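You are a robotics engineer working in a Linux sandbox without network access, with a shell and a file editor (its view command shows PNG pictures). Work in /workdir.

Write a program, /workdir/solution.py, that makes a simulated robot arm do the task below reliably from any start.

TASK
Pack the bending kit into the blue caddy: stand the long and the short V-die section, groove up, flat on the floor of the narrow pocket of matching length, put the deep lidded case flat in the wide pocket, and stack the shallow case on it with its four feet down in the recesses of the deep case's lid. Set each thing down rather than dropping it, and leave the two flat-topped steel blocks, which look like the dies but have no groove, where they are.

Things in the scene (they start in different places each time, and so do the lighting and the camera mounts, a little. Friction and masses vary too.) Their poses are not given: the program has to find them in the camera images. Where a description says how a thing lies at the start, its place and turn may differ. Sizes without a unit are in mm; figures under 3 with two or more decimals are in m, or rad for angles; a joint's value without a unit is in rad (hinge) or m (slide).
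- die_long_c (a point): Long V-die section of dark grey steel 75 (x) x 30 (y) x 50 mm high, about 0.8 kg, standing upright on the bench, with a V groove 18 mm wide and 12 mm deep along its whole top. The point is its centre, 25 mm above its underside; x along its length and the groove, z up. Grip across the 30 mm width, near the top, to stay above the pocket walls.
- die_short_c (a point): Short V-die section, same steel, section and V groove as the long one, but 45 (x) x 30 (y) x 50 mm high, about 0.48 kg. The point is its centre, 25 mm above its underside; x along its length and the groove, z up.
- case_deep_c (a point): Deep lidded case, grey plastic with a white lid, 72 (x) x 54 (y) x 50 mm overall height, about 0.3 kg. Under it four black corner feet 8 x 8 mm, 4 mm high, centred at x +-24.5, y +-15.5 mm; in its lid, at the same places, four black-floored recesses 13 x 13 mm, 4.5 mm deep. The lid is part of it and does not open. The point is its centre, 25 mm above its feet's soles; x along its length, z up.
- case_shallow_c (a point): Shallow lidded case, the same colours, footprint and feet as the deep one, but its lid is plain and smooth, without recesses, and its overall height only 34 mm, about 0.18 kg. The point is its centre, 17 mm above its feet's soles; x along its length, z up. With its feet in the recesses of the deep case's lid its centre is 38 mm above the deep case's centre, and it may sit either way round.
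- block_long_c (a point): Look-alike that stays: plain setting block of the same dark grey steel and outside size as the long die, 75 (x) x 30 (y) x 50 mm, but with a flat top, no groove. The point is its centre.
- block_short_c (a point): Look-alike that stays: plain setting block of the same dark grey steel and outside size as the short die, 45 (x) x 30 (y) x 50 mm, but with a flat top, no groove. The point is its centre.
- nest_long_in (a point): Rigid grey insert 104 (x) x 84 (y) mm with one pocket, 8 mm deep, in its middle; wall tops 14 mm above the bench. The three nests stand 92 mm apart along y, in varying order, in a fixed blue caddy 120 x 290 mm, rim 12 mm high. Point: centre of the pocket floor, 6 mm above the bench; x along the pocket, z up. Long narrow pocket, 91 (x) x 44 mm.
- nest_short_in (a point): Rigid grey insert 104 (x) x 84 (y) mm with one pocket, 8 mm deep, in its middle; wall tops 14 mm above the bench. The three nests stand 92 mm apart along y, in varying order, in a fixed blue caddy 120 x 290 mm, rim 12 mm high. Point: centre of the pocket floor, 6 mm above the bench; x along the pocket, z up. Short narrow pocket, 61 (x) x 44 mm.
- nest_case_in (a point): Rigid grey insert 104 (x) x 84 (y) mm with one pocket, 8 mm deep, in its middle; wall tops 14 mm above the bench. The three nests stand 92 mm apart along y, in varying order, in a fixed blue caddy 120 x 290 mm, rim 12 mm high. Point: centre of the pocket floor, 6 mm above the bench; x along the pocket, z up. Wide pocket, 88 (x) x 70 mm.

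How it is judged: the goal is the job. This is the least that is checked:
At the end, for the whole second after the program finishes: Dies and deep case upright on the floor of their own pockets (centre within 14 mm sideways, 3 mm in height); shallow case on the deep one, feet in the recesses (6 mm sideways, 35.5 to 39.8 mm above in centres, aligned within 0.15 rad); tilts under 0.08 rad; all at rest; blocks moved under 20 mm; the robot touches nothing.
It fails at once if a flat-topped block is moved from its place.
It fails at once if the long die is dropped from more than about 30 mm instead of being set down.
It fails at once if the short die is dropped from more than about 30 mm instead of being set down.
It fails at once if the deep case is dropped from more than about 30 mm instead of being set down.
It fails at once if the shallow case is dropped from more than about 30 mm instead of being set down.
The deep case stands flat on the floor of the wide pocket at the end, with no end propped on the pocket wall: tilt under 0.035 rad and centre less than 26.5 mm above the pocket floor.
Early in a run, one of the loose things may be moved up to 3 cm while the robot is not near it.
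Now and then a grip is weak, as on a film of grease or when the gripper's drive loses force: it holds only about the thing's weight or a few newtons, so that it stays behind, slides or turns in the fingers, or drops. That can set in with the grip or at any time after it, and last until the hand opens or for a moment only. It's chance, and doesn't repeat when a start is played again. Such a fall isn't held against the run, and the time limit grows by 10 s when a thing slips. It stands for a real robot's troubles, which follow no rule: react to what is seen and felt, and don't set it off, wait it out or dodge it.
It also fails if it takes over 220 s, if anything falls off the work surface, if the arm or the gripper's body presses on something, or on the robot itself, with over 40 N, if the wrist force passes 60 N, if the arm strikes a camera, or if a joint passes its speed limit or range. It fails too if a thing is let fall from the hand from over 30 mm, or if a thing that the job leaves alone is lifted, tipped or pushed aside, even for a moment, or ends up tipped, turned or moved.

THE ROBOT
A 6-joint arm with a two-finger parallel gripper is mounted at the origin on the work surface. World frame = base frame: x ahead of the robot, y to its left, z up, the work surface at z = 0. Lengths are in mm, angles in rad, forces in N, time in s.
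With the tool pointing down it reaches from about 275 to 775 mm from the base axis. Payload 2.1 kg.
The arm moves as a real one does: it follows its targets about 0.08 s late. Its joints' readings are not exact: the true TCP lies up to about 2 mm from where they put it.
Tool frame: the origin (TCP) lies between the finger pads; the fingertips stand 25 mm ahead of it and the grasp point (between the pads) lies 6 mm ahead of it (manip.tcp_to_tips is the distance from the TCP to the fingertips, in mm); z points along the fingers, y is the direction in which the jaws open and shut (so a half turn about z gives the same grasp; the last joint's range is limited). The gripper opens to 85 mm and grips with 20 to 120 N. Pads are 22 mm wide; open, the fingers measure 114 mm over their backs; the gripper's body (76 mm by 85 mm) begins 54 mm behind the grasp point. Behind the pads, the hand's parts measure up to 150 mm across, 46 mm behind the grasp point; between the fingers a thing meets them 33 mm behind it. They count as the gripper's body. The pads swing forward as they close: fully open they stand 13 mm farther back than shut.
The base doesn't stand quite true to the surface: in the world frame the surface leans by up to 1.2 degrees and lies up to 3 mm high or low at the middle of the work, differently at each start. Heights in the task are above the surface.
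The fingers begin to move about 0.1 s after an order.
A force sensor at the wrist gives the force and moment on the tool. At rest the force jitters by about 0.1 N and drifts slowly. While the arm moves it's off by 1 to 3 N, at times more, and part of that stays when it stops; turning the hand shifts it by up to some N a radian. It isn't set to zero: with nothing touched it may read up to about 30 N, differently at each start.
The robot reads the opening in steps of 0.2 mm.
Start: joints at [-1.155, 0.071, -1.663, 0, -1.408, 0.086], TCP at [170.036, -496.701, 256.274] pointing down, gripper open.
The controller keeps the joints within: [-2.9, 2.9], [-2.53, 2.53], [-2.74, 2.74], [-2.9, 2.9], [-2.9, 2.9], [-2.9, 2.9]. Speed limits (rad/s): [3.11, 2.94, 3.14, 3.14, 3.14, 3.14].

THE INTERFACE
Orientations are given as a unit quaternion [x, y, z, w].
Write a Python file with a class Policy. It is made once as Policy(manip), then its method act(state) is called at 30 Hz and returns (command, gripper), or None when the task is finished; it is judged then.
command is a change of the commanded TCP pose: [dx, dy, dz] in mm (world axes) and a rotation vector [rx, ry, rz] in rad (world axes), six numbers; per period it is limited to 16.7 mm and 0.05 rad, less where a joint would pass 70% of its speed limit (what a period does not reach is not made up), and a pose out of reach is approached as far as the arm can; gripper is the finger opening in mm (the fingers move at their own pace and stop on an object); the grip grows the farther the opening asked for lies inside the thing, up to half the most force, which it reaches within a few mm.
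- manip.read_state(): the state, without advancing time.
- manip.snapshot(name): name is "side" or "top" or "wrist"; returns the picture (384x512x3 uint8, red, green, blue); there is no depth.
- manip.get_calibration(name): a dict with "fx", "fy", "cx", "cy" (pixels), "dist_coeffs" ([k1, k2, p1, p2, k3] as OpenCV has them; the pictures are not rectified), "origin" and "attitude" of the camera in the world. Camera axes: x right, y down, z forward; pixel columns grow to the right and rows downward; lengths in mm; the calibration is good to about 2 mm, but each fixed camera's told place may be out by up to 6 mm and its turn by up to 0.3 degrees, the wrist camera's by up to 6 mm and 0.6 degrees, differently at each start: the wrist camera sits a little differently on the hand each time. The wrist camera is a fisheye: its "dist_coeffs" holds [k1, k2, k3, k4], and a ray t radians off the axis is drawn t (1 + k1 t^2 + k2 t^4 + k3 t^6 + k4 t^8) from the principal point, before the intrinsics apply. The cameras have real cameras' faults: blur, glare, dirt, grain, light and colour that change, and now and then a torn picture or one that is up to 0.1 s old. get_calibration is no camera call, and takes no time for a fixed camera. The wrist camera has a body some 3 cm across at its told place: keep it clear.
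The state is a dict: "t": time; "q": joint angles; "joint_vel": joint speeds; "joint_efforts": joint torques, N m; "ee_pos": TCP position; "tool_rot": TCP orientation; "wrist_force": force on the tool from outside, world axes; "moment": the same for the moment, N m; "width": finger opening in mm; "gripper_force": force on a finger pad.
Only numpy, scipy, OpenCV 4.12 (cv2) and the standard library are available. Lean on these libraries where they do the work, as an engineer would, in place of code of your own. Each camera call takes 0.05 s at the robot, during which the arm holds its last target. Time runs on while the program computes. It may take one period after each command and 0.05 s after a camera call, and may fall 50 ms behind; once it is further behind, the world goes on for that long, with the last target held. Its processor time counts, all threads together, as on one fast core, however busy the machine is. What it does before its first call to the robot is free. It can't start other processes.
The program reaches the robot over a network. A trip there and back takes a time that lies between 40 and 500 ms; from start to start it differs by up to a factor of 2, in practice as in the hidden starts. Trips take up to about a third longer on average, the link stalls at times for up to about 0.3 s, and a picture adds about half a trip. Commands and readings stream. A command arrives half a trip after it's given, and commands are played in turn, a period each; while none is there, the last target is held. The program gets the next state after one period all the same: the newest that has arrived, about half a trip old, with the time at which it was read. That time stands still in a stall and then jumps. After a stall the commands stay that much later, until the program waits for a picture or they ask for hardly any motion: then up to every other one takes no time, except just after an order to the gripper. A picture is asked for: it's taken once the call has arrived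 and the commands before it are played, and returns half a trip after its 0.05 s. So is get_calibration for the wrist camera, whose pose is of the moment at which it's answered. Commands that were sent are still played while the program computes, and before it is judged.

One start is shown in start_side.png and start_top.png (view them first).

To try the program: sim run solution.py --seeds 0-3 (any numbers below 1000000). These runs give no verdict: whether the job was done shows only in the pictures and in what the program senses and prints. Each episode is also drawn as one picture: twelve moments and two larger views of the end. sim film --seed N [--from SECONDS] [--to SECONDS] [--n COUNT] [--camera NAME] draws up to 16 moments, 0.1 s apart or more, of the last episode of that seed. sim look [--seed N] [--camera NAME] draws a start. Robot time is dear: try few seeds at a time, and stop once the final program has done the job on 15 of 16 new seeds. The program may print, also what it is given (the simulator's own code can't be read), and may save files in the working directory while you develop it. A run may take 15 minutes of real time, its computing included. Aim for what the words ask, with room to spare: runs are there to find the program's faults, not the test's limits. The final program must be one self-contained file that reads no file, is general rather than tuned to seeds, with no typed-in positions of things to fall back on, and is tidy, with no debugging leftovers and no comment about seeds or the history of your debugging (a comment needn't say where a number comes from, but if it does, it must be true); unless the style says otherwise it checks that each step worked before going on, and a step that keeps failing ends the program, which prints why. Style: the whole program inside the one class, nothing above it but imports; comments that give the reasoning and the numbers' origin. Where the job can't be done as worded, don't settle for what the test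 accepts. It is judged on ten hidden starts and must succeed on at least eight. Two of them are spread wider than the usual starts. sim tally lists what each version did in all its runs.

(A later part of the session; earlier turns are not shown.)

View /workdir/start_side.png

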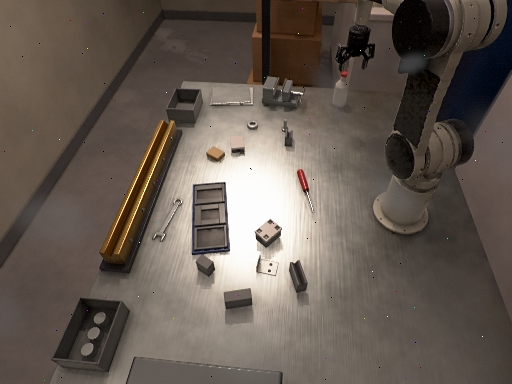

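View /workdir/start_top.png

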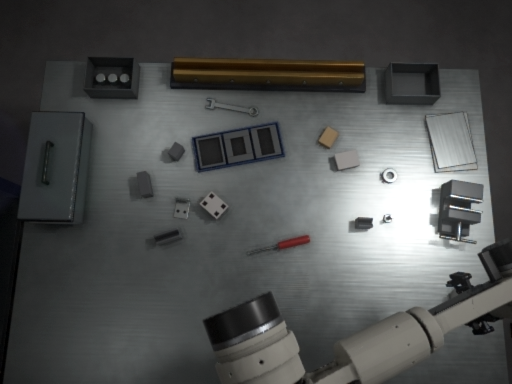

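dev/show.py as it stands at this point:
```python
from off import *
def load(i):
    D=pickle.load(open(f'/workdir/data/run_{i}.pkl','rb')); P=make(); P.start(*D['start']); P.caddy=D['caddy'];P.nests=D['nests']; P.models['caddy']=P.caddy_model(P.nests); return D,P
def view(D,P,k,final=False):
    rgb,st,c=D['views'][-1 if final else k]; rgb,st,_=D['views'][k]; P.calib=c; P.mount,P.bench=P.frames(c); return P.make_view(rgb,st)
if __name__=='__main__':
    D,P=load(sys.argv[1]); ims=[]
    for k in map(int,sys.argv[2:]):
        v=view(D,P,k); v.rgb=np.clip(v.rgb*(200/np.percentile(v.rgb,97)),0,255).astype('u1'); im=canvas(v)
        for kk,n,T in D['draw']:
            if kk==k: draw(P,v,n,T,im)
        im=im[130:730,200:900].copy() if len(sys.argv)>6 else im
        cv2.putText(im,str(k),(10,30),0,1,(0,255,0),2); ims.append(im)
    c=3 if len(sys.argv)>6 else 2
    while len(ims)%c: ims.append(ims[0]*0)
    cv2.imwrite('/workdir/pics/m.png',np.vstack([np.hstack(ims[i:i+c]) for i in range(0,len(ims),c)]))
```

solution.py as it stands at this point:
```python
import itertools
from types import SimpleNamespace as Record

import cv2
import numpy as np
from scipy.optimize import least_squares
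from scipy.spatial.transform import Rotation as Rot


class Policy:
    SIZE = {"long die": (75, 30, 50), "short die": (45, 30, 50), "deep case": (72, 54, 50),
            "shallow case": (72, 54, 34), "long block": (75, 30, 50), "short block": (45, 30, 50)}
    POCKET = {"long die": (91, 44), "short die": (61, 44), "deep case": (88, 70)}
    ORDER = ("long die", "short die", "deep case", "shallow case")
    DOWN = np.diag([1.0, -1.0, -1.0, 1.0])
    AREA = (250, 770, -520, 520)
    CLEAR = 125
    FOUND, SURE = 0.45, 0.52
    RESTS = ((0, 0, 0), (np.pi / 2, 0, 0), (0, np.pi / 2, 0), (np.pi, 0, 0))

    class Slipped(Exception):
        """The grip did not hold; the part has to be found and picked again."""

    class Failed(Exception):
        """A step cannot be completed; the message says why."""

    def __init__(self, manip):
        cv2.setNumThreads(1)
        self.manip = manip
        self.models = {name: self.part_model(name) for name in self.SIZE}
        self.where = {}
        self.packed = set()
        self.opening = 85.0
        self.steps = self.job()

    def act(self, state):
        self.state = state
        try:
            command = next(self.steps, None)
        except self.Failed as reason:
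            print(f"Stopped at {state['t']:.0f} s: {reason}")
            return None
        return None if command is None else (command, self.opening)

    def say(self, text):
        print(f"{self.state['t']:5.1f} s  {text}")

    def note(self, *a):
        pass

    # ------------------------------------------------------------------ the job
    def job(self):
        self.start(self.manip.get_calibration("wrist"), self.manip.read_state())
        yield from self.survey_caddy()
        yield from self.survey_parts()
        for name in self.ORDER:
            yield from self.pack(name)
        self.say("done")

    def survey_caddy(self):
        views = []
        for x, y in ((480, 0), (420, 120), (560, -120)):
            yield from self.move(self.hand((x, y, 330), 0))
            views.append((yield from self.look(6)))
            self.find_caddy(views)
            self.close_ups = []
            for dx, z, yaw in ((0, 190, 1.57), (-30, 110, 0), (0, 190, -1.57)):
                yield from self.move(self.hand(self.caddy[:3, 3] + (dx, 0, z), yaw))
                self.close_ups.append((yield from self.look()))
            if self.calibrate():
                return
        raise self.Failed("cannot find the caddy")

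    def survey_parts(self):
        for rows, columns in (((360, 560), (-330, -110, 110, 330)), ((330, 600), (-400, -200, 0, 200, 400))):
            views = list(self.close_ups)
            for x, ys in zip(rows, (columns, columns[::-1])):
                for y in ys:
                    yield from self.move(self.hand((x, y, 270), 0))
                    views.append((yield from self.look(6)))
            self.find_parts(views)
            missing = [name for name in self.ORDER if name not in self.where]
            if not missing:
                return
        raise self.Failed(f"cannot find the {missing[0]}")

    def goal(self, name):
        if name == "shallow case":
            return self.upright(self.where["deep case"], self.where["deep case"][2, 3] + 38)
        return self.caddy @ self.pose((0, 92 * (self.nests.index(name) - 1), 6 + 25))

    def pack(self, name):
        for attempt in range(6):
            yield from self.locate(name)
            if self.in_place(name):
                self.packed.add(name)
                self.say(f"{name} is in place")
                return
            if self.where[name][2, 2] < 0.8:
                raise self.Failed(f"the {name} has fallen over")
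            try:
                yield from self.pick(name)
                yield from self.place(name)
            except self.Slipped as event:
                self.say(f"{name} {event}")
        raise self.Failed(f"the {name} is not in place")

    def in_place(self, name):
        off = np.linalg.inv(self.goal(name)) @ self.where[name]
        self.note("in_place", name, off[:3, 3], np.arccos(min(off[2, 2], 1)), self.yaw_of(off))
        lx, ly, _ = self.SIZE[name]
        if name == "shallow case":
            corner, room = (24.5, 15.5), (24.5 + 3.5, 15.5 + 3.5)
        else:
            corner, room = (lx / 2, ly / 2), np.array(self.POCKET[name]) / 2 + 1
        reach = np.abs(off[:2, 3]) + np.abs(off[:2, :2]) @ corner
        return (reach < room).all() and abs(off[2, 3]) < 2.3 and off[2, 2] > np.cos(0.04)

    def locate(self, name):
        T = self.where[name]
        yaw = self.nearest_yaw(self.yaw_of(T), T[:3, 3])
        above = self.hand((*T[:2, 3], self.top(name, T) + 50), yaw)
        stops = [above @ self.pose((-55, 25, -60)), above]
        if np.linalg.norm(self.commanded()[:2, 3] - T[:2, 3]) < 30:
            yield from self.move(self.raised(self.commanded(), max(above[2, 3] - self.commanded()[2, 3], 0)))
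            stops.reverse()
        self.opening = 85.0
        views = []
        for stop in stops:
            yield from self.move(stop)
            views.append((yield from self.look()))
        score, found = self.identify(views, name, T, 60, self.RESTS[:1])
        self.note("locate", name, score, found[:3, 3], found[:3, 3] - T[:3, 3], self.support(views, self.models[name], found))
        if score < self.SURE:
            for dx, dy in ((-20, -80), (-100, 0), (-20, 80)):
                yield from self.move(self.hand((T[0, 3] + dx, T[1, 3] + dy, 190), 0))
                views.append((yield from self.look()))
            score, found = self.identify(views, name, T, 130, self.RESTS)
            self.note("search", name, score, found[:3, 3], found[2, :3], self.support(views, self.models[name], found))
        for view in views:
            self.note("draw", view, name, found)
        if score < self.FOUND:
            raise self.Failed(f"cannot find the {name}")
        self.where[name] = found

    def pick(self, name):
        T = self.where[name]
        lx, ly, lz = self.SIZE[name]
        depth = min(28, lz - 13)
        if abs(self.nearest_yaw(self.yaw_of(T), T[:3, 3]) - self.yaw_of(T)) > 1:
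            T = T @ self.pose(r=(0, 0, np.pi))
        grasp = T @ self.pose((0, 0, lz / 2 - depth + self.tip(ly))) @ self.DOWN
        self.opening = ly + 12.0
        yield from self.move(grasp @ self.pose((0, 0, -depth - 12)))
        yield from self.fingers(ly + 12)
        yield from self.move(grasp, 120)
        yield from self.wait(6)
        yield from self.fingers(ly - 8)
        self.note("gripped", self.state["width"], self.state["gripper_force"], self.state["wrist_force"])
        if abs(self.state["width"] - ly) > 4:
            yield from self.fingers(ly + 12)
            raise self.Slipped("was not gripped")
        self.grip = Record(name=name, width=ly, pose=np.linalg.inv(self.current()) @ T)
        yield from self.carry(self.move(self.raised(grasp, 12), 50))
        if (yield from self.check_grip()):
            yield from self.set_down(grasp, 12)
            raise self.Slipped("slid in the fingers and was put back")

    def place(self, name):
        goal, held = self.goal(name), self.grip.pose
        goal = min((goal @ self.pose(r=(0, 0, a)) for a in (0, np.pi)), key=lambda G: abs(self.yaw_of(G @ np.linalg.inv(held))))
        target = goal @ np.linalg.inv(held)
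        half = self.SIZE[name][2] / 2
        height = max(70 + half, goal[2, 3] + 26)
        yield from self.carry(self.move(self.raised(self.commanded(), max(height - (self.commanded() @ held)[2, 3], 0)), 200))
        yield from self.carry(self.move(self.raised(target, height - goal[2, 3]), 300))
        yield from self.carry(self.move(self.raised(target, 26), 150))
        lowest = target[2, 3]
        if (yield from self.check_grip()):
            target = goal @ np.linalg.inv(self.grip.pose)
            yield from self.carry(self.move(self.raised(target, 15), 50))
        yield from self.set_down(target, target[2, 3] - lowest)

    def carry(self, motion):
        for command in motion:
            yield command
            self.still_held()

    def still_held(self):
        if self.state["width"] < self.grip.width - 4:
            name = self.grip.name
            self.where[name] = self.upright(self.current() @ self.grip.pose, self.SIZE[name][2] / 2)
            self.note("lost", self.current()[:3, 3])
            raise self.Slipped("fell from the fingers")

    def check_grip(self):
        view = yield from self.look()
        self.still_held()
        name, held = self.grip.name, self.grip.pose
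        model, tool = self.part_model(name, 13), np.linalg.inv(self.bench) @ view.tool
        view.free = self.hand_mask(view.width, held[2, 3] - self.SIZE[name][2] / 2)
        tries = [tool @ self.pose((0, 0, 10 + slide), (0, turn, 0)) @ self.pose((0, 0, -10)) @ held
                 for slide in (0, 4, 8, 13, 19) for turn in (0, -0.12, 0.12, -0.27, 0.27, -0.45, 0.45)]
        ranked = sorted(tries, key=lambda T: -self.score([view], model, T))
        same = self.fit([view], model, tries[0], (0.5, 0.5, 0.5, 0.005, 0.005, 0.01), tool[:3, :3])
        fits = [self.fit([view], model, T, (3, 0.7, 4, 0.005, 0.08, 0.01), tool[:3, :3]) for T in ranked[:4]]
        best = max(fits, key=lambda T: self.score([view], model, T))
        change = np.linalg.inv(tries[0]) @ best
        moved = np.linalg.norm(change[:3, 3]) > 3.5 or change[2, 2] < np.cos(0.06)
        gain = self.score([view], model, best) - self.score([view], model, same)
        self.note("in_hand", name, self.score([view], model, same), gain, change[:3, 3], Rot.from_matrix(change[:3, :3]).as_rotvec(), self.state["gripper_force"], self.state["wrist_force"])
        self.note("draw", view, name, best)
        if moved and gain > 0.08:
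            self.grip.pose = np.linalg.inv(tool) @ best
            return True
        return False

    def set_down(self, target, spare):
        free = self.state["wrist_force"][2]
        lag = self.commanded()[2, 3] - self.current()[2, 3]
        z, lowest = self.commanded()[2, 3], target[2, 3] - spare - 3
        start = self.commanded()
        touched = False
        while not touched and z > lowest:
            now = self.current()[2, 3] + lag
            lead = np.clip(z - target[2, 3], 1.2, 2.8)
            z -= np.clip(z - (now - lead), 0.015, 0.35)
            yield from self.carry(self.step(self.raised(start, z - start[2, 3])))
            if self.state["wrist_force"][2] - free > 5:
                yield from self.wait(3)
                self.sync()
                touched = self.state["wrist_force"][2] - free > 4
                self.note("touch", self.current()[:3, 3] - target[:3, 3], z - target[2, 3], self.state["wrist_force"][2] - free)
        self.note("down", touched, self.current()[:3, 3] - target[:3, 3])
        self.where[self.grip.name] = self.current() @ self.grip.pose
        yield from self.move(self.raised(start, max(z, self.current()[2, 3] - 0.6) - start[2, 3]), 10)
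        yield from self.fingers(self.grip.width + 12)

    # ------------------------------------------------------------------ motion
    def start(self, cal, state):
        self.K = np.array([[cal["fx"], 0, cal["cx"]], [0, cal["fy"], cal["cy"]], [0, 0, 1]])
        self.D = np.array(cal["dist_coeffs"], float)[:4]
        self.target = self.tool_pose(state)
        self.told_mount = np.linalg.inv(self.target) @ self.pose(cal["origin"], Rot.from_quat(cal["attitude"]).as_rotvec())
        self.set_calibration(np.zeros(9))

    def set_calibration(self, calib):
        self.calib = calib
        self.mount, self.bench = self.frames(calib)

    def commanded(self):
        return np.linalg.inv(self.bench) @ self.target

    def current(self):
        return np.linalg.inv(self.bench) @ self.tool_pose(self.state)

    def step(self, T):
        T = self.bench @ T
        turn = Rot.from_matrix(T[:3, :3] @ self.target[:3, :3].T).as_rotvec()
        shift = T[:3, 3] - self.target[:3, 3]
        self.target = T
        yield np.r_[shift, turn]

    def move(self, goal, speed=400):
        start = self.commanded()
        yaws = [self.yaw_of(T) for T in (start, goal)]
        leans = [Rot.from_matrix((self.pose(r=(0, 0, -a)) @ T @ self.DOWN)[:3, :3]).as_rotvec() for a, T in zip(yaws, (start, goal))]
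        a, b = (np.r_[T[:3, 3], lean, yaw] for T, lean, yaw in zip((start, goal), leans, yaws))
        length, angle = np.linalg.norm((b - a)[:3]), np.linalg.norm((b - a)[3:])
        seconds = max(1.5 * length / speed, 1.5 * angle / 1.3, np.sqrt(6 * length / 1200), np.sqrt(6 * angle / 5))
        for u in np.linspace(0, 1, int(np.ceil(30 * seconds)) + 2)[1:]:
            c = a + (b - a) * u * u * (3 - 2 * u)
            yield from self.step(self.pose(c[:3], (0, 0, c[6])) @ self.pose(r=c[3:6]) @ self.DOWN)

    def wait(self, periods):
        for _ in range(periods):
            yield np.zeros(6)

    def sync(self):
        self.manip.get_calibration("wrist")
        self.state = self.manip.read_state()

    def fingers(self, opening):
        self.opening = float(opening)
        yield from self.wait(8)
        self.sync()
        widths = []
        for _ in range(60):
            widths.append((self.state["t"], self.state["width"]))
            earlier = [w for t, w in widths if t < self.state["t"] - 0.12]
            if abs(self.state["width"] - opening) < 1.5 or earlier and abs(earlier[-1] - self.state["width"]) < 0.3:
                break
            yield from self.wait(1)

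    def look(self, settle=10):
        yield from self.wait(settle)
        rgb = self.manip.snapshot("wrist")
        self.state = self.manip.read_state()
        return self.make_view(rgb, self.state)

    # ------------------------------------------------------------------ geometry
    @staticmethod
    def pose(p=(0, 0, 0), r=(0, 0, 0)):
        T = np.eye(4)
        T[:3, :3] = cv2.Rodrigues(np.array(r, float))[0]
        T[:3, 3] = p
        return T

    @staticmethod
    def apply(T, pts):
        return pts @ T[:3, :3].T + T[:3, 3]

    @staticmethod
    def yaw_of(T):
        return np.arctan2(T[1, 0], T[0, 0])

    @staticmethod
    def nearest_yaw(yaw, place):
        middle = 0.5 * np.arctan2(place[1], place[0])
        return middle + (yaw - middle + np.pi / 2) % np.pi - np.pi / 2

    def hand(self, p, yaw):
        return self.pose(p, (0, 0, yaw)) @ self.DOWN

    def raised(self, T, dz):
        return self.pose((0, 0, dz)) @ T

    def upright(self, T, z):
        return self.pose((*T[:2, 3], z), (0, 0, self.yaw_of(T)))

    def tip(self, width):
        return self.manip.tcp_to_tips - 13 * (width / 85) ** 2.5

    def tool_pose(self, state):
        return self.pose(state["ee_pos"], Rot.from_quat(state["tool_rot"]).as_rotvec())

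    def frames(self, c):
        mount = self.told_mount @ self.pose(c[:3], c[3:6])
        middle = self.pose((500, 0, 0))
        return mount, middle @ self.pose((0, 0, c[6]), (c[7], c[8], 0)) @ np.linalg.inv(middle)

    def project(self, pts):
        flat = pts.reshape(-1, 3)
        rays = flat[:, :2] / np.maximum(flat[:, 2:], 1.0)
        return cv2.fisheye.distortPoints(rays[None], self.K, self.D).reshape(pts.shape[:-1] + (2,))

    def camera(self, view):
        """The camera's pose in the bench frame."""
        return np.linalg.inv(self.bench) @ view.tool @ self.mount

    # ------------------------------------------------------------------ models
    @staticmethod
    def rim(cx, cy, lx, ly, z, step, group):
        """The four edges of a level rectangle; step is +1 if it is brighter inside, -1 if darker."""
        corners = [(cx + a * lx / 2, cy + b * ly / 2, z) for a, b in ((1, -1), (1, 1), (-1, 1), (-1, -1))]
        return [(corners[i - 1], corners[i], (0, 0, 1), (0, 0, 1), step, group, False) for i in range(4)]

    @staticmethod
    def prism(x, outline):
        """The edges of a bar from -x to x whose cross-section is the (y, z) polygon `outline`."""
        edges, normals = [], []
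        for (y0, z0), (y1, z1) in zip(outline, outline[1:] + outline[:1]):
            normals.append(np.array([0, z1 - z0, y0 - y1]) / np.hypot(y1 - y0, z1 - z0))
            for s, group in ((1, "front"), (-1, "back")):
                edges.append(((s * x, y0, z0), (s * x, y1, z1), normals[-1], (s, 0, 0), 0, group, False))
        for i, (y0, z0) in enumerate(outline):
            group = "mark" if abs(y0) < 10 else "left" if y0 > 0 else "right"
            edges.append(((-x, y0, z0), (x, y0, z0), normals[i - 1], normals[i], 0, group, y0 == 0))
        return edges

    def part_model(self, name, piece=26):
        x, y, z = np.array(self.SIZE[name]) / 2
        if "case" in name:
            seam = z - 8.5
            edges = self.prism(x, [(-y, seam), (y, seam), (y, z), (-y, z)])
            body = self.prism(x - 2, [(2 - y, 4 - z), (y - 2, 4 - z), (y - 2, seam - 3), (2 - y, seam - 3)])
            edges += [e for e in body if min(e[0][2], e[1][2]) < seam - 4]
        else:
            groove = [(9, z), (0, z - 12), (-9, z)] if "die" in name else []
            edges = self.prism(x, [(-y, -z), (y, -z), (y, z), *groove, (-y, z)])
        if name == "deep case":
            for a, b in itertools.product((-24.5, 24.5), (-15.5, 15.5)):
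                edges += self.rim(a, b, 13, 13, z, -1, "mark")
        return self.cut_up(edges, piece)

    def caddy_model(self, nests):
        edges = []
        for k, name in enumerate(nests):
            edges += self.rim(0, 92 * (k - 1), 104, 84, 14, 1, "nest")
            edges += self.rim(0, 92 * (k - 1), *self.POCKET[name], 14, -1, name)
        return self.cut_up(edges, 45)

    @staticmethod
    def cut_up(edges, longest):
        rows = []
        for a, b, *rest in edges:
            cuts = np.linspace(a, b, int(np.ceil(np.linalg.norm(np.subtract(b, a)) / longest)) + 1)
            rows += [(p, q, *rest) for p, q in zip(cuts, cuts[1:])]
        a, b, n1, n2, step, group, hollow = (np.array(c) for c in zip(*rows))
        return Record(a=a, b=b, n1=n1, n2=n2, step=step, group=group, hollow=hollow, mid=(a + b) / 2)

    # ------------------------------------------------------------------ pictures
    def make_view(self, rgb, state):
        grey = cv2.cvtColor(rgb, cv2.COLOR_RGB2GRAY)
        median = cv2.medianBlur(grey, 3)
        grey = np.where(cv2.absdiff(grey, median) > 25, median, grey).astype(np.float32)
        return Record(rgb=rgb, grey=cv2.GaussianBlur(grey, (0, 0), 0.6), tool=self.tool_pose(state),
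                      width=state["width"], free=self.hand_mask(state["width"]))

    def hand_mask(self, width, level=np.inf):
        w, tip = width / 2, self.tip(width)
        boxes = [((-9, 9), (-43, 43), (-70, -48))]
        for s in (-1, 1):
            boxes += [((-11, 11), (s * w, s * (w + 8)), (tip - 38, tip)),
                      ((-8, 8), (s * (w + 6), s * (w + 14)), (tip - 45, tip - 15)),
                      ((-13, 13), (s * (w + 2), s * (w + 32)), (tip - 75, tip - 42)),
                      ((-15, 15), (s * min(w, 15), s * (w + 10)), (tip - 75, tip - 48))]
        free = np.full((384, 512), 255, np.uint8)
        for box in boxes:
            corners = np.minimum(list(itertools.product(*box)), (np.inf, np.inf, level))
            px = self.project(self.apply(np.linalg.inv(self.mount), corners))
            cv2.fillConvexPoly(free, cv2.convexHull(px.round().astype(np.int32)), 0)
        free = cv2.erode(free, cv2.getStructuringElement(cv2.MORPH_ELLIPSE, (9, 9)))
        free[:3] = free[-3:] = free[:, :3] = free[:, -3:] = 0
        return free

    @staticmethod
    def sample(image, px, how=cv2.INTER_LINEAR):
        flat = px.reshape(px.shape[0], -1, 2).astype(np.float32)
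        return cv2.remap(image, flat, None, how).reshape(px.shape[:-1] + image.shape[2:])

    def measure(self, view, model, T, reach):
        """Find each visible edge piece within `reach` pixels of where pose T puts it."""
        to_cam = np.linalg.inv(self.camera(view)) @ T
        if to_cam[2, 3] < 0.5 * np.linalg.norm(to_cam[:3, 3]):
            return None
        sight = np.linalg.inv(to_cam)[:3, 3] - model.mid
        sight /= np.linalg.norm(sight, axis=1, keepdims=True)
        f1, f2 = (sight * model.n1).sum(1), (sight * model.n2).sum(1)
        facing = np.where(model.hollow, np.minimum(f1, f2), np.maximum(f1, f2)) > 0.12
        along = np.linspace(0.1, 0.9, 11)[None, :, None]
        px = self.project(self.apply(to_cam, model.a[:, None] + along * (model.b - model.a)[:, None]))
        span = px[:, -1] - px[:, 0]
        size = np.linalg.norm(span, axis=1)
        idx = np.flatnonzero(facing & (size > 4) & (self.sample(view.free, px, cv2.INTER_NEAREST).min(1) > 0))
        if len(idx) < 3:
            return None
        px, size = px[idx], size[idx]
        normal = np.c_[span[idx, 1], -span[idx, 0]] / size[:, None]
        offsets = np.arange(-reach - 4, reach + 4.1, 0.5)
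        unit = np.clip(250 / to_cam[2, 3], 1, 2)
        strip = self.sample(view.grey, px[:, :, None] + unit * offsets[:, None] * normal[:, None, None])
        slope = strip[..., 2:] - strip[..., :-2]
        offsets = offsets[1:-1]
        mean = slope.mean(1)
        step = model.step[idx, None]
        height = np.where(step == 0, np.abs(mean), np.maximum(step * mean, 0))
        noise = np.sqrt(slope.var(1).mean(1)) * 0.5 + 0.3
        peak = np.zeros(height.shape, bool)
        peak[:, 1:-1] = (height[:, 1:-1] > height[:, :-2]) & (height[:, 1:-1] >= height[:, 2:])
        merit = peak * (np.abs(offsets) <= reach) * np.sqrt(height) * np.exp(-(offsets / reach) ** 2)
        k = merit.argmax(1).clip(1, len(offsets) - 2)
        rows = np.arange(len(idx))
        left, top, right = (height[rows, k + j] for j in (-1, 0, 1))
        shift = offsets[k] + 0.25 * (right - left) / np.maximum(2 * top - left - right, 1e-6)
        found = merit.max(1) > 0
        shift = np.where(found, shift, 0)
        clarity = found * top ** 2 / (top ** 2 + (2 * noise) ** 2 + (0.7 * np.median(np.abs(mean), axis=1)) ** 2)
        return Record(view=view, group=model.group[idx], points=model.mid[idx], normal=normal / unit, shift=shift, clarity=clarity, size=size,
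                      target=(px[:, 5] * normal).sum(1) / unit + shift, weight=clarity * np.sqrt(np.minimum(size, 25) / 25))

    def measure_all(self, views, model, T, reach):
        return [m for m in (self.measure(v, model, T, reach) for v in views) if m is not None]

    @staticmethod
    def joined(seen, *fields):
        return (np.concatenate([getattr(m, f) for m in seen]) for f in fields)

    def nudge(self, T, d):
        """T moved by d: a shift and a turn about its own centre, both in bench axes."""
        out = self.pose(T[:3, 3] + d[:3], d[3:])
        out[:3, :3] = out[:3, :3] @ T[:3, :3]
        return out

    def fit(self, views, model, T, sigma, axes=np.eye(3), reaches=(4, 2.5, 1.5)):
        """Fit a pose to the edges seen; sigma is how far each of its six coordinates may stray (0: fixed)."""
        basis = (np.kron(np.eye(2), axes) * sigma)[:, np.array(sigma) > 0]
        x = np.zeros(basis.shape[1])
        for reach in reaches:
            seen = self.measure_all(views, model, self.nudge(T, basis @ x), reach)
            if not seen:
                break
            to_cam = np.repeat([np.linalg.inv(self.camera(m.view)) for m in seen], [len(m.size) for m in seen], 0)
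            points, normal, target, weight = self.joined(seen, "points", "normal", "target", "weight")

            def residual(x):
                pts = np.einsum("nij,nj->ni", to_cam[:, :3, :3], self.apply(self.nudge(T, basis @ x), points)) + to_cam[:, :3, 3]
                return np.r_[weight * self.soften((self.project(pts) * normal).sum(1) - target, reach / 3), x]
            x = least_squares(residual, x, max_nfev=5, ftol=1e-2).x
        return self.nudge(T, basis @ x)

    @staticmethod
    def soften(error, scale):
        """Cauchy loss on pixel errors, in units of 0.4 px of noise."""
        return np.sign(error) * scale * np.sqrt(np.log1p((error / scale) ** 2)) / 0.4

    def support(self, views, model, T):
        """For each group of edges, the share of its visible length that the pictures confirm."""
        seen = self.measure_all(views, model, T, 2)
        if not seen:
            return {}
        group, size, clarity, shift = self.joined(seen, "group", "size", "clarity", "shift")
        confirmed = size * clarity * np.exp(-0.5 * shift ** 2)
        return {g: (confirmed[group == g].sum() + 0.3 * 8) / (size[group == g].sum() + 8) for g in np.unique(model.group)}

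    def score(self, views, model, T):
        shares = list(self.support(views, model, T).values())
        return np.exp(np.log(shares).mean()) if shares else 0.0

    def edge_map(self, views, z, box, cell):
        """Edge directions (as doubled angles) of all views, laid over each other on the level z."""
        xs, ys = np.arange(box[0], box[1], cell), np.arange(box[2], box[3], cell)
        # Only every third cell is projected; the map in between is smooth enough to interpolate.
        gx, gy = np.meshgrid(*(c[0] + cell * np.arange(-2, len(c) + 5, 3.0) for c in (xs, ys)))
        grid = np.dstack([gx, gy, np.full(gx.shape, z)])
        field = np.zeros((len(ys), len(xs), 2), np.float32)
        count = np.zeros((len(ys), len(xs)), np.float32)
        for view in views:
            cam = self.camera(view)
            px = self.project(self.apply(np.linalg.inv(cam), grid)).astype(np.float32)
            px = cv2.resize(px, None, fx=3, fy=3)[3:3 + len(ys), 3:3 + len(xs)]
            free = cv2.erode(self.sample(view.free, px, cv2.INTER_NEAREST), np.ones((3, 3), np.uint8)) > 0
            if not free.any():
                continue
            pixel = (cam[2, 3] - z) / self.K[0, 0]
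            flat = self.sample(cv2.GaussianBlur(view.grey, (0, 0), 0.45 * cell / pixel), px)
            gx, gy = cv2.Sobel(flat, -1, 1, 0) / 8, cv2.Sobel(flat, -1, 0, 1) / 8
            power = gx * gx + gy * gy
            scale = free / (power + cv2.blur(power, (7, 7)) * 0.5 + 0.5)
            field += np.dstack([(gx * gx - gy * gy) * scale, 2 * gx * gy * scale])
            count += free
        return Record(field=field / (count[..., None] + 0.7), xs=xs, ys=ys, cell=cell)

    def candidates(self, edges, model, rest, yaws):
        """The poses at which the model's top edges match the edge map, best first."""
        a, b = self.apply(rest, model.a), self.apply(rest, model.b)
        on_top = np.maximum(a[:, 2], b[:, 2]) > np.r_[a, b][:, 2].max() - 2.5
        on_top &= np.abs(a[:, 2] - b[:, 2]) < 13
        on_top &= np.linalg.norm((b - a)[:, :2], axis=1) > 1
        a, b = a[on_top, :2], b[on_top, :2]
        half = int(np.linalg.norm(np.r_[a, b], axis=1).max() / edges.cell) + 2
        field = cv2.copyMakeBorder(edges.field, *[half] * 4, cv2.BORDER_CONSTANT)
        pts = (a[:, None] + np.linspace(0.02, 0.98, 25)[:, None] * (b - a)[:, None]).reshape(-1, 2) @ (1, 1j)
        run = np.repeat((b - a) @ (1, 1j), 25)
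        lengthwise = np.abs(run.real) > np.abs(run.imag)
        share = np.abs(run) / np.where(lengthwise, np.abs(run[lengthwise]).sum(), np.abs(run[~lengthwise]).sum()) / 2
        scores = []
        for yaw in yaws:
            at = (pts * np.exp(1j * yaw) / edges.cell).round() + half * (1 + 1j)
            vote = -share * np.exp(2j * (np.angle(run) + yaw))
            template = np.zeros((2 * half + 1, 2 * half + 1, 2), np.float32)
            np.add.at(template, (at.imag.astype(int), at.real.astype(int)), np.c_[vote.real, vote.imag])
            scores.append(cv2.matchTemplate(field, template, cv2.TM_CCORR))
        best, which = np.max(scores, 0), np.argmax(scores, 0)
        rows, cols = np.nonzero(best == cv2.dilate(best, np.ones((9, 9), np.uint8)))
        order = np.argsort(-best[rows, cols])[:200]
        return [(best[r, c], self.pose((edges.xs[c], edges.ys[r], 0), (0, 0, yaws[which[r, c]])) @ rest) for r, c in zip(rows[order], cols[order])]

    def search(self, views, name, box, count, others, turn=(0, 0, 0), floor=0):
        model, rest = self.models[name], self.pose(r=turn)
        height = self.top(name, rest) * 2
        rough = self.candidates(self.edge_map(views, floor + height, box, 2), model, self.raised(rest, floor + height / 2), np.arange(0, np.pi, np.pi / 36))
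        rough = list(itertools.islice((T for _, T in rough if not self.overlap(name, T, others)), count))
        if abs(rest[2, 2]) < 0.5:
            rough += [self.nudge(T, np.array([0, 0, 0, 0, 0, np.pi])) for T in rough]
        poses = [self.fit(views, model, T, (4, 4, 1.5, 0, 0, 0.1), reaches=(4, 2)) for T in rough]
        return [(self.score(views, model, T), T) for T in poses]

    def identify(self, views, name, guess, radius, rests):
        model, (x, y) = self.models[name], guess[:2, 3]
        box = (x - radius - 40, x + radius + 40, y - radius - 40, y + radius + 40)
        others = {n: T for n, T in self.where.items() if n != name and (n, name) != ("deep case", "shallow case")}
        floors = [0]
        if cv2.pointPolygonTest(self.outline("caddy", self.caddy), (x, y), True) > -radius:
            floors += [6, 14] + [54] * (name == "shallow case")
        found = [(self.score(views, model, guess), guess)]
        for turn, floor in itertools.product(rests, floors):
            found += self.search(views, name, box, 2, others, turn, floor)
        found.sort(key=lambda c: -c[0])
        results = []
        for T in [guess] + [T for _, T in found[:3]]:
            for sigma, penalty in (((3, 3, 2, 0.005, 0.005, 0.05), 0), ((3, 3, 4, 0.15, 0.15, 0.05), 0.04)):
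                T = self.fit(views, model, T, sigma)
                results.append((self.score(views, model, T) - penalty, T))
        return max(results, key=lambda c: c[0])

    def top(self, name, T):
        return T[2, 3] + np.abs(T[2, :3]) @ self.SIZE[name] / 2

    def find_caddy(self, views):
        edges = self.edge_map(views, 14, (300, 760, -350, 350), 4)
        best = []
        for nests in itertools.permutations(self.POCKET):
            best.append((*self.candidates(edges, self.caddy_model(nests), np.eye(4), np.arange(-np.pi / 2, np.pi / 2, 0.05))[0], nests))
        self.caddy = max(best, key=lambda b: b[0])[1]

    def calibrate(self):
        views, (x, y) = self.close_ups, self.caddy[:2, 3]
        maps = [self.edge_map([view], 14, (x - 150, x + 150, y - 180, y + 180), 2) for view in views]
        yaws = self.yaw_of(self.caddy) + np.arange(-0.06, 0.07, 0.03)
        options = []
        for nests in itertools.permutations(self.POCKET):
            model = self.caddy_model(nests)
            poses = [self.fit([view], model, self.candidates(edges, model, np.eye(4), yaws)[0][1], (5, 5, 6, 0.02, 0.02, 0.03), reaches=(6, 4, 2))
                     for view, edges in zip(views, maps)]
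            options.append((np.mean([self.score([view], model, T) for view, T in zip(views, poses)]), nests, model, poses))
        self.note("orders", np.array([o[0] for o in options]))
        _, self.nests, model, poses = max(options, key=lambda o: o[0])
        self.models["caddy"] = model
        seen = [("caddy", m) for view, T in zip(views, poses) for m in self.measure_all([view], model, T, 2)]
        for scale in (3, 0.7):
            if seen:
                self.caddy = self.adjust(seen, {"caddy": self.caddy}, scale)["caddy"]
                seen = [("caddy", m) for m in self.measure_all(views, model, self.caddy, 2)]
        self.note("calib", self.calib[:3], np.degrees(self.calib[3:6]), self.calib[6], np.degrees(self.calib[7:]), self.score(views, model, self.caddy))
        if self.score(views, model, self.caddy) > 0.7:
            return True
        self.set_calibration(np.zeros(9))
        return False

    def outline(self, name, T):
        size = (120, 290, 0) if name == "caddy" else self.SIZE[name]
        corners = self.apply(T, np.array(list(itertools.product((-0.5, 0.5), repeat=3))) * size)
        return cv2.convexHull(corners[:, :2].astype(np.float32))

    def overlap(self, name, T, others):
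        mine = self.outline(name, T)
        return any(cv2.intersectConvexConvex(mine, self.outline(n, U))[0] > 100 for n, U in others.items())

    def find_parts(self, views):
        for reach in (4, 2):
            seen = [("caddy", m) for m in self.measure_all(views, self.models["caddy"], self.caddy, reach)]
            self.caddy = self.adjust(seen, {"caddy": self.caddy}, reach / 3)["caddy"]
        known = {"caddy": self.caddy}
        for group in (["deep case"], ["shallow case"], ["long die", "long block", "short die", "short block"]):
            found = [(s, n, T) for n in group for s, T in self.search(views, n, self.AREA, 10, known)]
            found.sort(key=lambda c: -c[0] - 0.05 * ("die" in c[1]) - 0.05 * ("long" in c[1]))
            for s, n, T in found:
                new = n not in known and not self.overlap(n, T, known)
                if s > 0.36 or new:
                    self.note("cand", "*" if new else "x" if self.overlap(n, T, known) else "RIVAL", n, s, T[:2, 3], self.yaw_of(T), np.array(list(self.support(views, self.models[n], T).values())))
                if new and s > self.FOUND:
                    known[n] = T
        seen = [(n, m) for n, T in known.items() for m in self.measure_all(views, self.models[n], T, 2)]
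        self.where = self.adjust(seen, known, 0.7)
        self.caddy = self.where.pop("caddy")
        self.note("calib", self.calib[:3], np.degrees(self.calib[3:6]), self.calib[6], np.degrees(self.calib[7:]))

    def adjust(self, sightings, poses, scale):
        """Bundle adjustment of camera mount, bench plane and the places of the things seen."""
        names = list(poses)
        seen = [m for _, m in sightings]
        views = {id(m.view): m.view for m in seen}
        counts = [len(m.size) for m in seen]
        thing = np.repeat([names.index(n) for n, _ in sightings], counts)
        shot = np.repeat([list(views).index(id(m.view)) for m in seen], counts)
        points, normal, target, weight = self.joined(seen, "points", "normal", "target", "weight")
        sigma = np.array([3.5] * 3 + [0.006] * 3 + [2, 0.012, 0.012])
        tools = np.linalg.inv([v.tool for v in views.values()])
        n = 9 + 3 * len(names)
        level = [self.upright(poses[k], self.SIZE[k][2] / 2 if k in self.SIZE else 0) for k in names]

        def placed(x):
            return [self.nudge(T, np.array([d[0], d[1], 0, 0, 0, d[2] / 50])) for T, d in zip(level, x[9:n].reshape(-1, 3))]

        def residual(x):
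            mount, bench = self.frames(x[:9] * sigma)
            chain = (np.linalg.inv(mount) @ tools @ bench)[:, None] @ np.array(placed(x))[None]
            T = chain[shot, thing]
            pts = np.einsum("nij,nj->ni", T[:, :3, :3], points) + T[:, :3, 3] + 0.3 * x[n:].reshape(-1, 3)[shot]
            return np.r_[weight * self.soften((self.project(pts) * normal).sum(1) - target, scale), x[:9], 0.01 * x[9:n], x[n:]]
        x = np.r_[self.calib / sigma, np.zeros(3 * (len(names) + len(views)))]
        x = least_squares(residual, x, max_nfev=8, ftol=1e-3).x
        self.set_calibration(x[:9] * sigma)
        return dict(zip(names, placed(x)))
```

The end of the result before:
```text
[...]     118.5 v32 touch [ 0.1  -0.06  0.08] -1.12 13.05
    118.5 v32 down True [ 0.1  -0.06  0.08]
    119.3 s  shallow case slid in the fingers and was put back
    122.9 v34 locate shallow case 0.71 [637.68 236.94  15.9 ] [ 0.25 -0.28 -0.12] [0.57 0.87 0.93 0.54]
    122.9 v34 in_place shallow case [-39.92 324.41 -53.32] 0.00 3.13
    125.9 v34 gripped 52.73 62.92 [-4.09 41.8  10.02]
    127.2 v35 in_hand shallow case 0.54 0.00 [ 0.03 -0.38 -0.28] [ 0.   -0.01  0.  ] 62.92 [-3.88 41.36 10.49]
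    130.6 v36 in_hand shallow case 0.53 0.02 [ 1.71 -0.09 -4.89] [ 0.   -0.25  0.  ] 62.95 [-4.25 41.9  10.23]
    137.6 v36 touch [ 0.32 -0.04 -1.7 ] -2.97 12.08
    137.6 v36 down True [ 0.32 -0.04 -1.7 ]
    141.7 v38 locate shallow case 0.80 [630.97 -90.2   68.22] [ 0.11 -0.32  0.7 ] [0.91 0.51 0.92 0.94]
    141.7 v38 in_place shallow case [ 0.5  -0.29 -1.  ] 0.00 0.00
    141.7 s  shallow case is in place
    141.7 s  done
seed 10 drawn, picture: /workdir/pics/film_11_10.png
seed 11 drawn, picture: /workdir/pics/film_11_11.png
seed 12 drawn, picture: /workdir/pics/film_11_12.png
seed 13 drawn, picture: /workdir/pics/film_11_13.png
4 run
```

```bash
cd /workdir; python3 - <<'E'
s=open('solution.py').read()
s=s.replace('step, group, False) for i in range(4)]','step, group, "ridge") for i in range(4)]')
s=s.replace('''    def prism(x, outline):''','''    def prism(x, outline, kinds):''')
s=s.replace('''(s, 0, 0), 0, group, False))''','''(s, 0, 0), 0, group, kinds.get((z0 + z1) / 2, "ridge")))''')
s=s.replace('''normals[i], 0, group, y0 == 0))''','''normals[i], 0, group, kinds.get(z0, "ridge")))''')
s=s.replace('''(y, z), (-y, z)])
            body = self.prism(x - 2, [(2 - y, 4 - z), (y - 2, 4 - z), (y - 2, seam - 3), (2 - y, seam - 3)])''','''(y, z), (-y, z)], {z: "lid", seam: "seam"})
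            body = self.prism(x - 2, [(2 - y, 4 - z), (y - 2, 4 - z), (y - 2, seam - 3), (2 - y, seam - 3)], {})''')
s=s.replace('''*groove, (-y, z)])''','''*groove, (-y, z)], {z - 12: "valley"})''')
s=s.replace("step, group, hollow = (","step, group, kind = (").replace("hollow=hollow","kind=kind")
s=s.replace('''        facing = np.where(model.hollow, np.minimum(f1, f2), np.maximum(f1, f2)) > 0.12
''','''        less, more = np.minimum(f1, f2), np.maximum(f1, f2)
        facing = np.select([model.kind == "valley", model.kind == "seam", model.kind == "lid"],
                           [less > 0.12, more > 0.02, (more > 0.12) & ((less < 0.02) | (less > 0.35))], more > 0.12)
''')
a=s.index("    def check_grip"); b=s.index("    # ------------------------------------------------------------------ motion")
s=s[:a]+'''    def check_grip(self):
        view = yield from self.look()
        self.still_held()
        moved = self.slip_seen(view, self.grip.name, self.grip.pose)
        if moved is not None:
            self.grip.pose = moved
        return moved is not None

    def slip_seen(self, view, name, held):
        model, tool = self.part_model(name, 13), np.linalg.inv(self.bench) @ view.tool
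        view.free = self.hand_mask(view.width, held[2, 3] - self.top(name, self.pose(r=Rot.from_matrix(held[:3, :3]).as_rotvec())))

        def score(T):
            return self.score([view], model, T)
        same = score(self.fit([view], model, tool @ held, (1, 0.7, 1, 0.005, 0.01, 0.01), tool[:3, :3]))
        tries = [tool @ self.pose((0, 0, 10 + slide), (0, turn, 0)) @ self.pose((0, 0, -10)) @ held
                 for slide in (0, 4, 8, 13, 19) for turn in (0, -0.15, 0.15, -0.3, 0.3, -0.5, 0.5)]
        best = max((self.fit([view], model, T, (2, 0.7, 3, 0.005, 0.06, 0.01), tool[:3, :3]) for T in sorted(tries, key=score)[-4:]), key=score)
        now = np.linalg.inv(tool) @ best
        slide, turn = now[2, 3] - held[2, 3], Rot.from_matrix(now[:3, :3] @ held[:3, :3].T).magnitude()
        self.note("in_hand", name, same, score(best) - same, now[:3, 3] - held[:3, 3], turn, self.state["gripper_force"], self.state["wrist_force"])
        self.note("draw", view, name, best)
        return now if (slide > 4 or turn > 0.12) and slide > -3 and score(best) > same + 0.1 else None

    def set_down(self, target, spare, clear):
        free = self.state["wrist_force"][2]
        lag = self.commanded()[2, 3] - self.current()[2, 3]
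        start = self.raised(target, clear)
        yield from self.carry(self.move(start, 60))
        z, lowest = start[2, 3], target[2, 3] - spare - 5
        touched = False
        while not touched and z > lowest:
            lead = np.clip(z - target[2, 3], 1.2, 2.8)
            z -= np.clip(z - (self.current()[2, 3] + lag - lead), 0.015, 0.35)
            yield from self.carry(self.step(self.raised(start, z - start[2, 3])))
            if self.state["wrist_force"][2] - free > 5 or z <= lowest:
                yield from self.wait(3)
                self.sync()
                touched = self.state["wrist_force"][2] - free > 4
                self.note("touch", touched, self.current()[:3, 3] - target[:3, 3], z - target[2, 3], self.state["wrist_force"][2] - free)
        self.where[self.grip.name] = self.current() @ self.grip.pose
        yield from self.move(self.raised(start, max(z, self.current()[2, 3] - 0.6) - start[2, 3]), 10)
        yield from self.fingers(self.grip.width + 12)

'''+s[b:]
s=s.replace('''            yield from self.carry(self.move(self.raised(target, 15), 50))
        yield from self.set_down(target, target[2, 3] - lowest)''','''        yield from self.set_down(target, max(target[2, 3] - lowest, 0), 9)''').replace("self.set_down(grasp, 12)","self.set_down(grasp, 0, 12)")
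s=s.replace("abs(off[2, 3]) < 2.3","-3.5 < off[2, 3] < 2")
s=s.replace("(((3, 3, 2, 0.005, 0.005, 0.05), 0), ((3, 3, 4, 0.15, 0.15, 0.05), 0.04))","(((3, 3, 1, 0.003, 0.003, 0.05), 0), ((3, 3, 4, 0.15, 0.15, 0.05), 0.07))")
open('solution.py','w').write(s)
E
cat > dev/t5.py <<'E'
from show import *
import re
for r in sys.argv[1:]:
    D,P=load(r); print('== run',r); P.where={}
    P.state={'t':0,'gripper_force':0,'wrist_force':0}
    for line in D['notes']:
        w=line.split(); k=int(w[1][1:])
        if w[2]=='locate':
            n=' '.join(w[3:5]); V=[view(D,P,k-1),view(D,P,k)]
            old=[T for kk,nn,T in D['draw'] if kk==k][0]
            z=min((P.SIZE[n][2]/2+f for f in (0,6,52)),key=lambda z:abs(z-old[2,3]))
            s,T=P.identify(V,n,P.upright(old,z),60,P.RESTS[:1]); last=T
            F=P.fit(V,P.models[n],T,(3,3,4,.15,.15,.05))
            print(n,'%.2f'%s,T[:3,3]-old[:3,3],'dz %.2f tilt %.3f'%(T[2,3]-z,np.arccos(T[2,2])),'| free gain %.2f dz %.2f tilt %.3f'%(P.score(V,P.models[n],F)-s,F[2,3]-z,np.arccos(F[2,2])))
        if w[2]=='gripped':
            t=float(w[0]); st=min(D['log'],key=lambda l:abs(l[0]['t']-t-.1))[0]
            held=np.linalg.inv(np.linalg.inv(P.bench)@P.tool_pose(st))@last
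        if w[2]=='in_hand':
            print('      ',end=''); 
            if P.slip_seen(view(D,P,k),n,held) is not None: print('   ^^^^ SLIP')
E
python3 dev/t5.py 0 1 2 3 4
```

```text
== run 0
Traceback (most recent call last):
  File "/workdir/dev/t5.py", line 10, in <module>
    old=[T for kk,nn,T in D['draw'] if kk==k][0]
        ~~~~~~~~~~~~~~~~~~~~~~~~~~~~~~~~~~~~~^^^
IndexError: list index out of range
```

```bash
cd /workdir; python3 dev/t5.py 1 2 3 4
```

```text
== run 1
long die 0.73 [ 0.1  -0.02  0.24] dz 0.11 tilt 0.000 | free gain 0.00 dz 0.32 tilt 0.015
      in_hand long die 0.56 -0.00 [ 0.07 -0.49 -0.08] 0.01 0 0
      in_hand long die 0.55 -0.01 [0.   0.05 0.38] 0.01 0 0
long die 0.72 [0.04 0.01 0.13] dz 0.36 tilt 0.000 | free gain -0.00 dz 0.31 tilt 0.012
short die 0.75 [ 0.07 -0.03  0.25] dz -0.56 tilt 0.000 | free gain 0.00 dz -1.37 tilt 0.032
      in_hand short die 0.50 0.01 [-0.26  0.35  0.02] 0.01 0 0
      in_hand short die 0.52 -0.00 [-0.02  0.23 -0.61] 0.01 0 0
short die 0.70 [-0.03  0.01 -0.24] dz 0.26 tilt 0.000 | free gain 0.01 dz 0.37 tilt 0.027
deep case 0.84 [ 0.01 -0.02 -0.  ] dz 1.02 tilt 0.000 | free gain 0.00 dz 1.03 tilt 0.002
      in_hand deep case 0.60 -0.06 [ 0.06  0.01 -0.54] 0.01 0 0
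      in_hand deep case 0.67 0.00 [ 0.13 -0.11 -0.54] 0.01 0 0
deep case 0.83 [-0.02  0.    0.02] dz 1.07 tilt 0.001 | free gain 0.00 dz 1.13 tilt 0.011
shallow case 0.84 [ 0.01  0.01 -0.02] dz -0.93 tilt 0.000 | free gain -0.00 dz -1.03 tilt 0.011
      in_hand shallow case 0.60 -0.00 [0.03 0.25 0.34] 0.01 0 0
      in_hand shallow case 0.61 -0.01 [ 0.52  0.2  -1.36] 0.01 0 0
shallow case 0.83 [ 0.06 -0.01  0.03] dz -0.23 tilt 0.000 | free gain -0.00 dz -0.15 tilt 0.010
== run 2
long die 0.72 [ 0.02 -0.02  0.04] dz -0.05 tilt 0.001 | free gain 0.00 dz -0.20 tilt 0.024
      in_hand long die 0.60 0.00 [-0.11  0.24  0.24] 0.01 0 0
      in_hand long die 0.48 0.00 [0.22 0.27 0.44] 0.00 0 0
long die 0.64 [ 0.06 -0.    0.3 ] dz 0.33 tilt 0.000 | free gain -0.00 dz 0.21 tilt 0.022
short die 0.74 [-0.   -0.01 -0.06] dz 0.20 tilt 0.001 | free gain 0.00 dz 0.21 tilt 0.008
      in_hand short die 0.50 0.01 [ 1.53  0.16 -0.91] 0.04 0 0
      in_hand short die 0.50 0.03 [ 0.82 -0.2  -2.56] 0.00 0 0
short die 0.71 [0.01 0.   0.06] dz -0.36 tilt 0.000 | free gain 0.00 dz -0.35 tilt 0.005
deep case 0.85 [-0.01  0.02  0.02] dz 1.38 tilt 0.001 | free gain 0.00 dz 1.27 tilt 0.015
      in_hand deep case 0.69 0.00 [ 0.2  -0.   -0.37] 0.01 0 0
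      in_hand deep case 0.62 0.01 [ 0.37 -0.1  -0.67] 0.00 0 0
deep case 0.85 [-0.01  0.02  0.01] dz 0.23 tilt 0.000 | free gain -0.00 dz 0.20 tilt 0.010
shallow case 0.76 [ 0.42 -0.11  0.98] dz -0.64 tilt 0.000 | free gain 0.00 dz -0.70 tilt 0.017
      in_hand shallow case 0.49 0.00 [-0.13  0.19  0.17] 0.01 0 0
shallow case 0.74 [0.02 0.   0.01] dz -1.09 tilt 0.000 | free gain -0.00 dz -1.18 tilt 0.004
      in_hand shallow case 0.50 0.01 [-0.02  0.34  0.72] 0.01 0 0
      in_hand shallow case 0.54 0.00 [1.64 0.04 3.62] 0.24 0 0
shallow case 0.82 [0.01 0.01 0.07] dz -0.70 tilt 0.000 | free gain 0.01 dz -0.59 tilt 0.011
== run 3
long die 0.63 [0.02 0.   0.  ] dz -0.07 tilt 0.001 | free gain 0.01 dz -0.27 tilt 0.022
      in_hand long die 0.52 -0.01 [-0.19  0.85  1.12] 0.01 0 0
      in_hand long die 0.58 0.06 [ 1.12 -0.52 -5.04] 0.00 0 0
long die 0.70 [0.07 0.03 0.29] dz 0.98 tilt 0.000 | free gain -0.05 dz 1.86 tilt 0.104
short die 0.69 [ 0.04 -0.    0.2 ] dz -0.62 tilt 0.001 | free gain 0.01 dz -0.90 tilt 0.029
      in_hand short die 0.52 0.04 [-0.43  0.4   0.35] 0.02 0 0
      in_hand short die 0.50 0.01 [ 0.75 -0.25 -1.12] 0.01 0 0
short die 0.72 [ 0.   -0.03 -0.02] dz -0.04 tilt 0.001 | free gain -0.01 dz -0.42 tilt 0.038
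deep case 0.84 [-0.03 -0.    0.01] dz 0.99 tilt 0.001 | free gain 0.00 dz 1.28 tilt 0.021
      in_hand deep case 0.67 -0.00 [0.1  0.41 0.09] 0.01 0 0
      in_hand deep case 0.70 0.00 [ 0.37  0.23 -0.54] 0.00 0 0
deep case 0.83 [0.   0.   0.05] dz 0.50 tilt 0.000 | free gain -0.00 dz 0.48 tilt 0.001
shallow case 0.85 [ 0.27 -0.25  0.73] dz 0.60 tilt 0.000 | free gain 0.01 dz 0.77 tilt 0.024
      in_hand shallow case 0.63 0.00 [-0.38  0.33 -0.53] 0.02 0 0
      in_hand shallow case 0.61 0.01 [1.41 0.56 1.33] 0.07 0 0
shallow case 0.79 [-0.1   0.03 -0.19] dz -0.28 tilt 0.001 | free gain 0.03 dz 0.27 tilt 0.035
== run 4
long die 0.75 [-0.01  0.06 -0.26] dz 0.94 tilt 0.001 | free gain -0.01 dz 1.11 tilt 0.034
      in_hand long die 0.57 0.00 [-0.32  0.17  1.19] 0.01 0 0
      in_hand long die 0.62 0.00 [-0.09 -0.3   0.66] 0.00 0 0
long die 0.77 [ 0.02 -0.05  0.22] dz -0.68 tilt 0.001 | free gain -0.00 dz -1.11 tilt 0.035
short die 0.65 [0.03 0.02 0.23] dz -0.21 tilt 0.000 | free gain 0.00 dz -0.34 tilt 0.007
      in_hand short die 0.53 0.00 [-1.28 -0.03  1.34] 0.02 0 0
      in_hand short die 0.50 0.03 [-0.31  0.09  1.54] 0.02 0 0
short die 0.79 [ 0.07 -0.01  0.93] dz -0.65 tilt 0.001 | free gain -0.01 dz -1.70 tilt 0.020
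deep case 0.81 [ 0.   -0.02 -0.  ] dz 0.19 tilt 0.000 | free gain 0.00 dz 0.17 tilt 0.003
      in_hand deep case 0.63 0.00 [ 0.47  0.03 -0.73] 0.00 0 0
      in_hand deep case 0.69 0.00 [ 0.59  0.05 -0.55] 0.00 0 0
deep case 0.83 [0.01 0.01 0.03] dz 0.56 tilt 0.000 | free gain -0.00 dz 0.41 tilt 0.015
shallow case 0.88 [-0.01  0.01  0.01] dz 0.12 tilt 0.000 | free gain -0.00 dz -0.13 tilt 0.011
      in_hand shallow case 0.66 0.00 [ 0.34  0.18 -0.49] 0.00 0 0
      in_hand shallow case 0.53 0.02 [2.53 0.48 2.99] 0.14 0 0
shallow case 0.79 [ 0.08 -0.01  0.  ] dz -0.65 tilt 0.000 | free gain 0.01 dz -0.81 tilt 0.023
```

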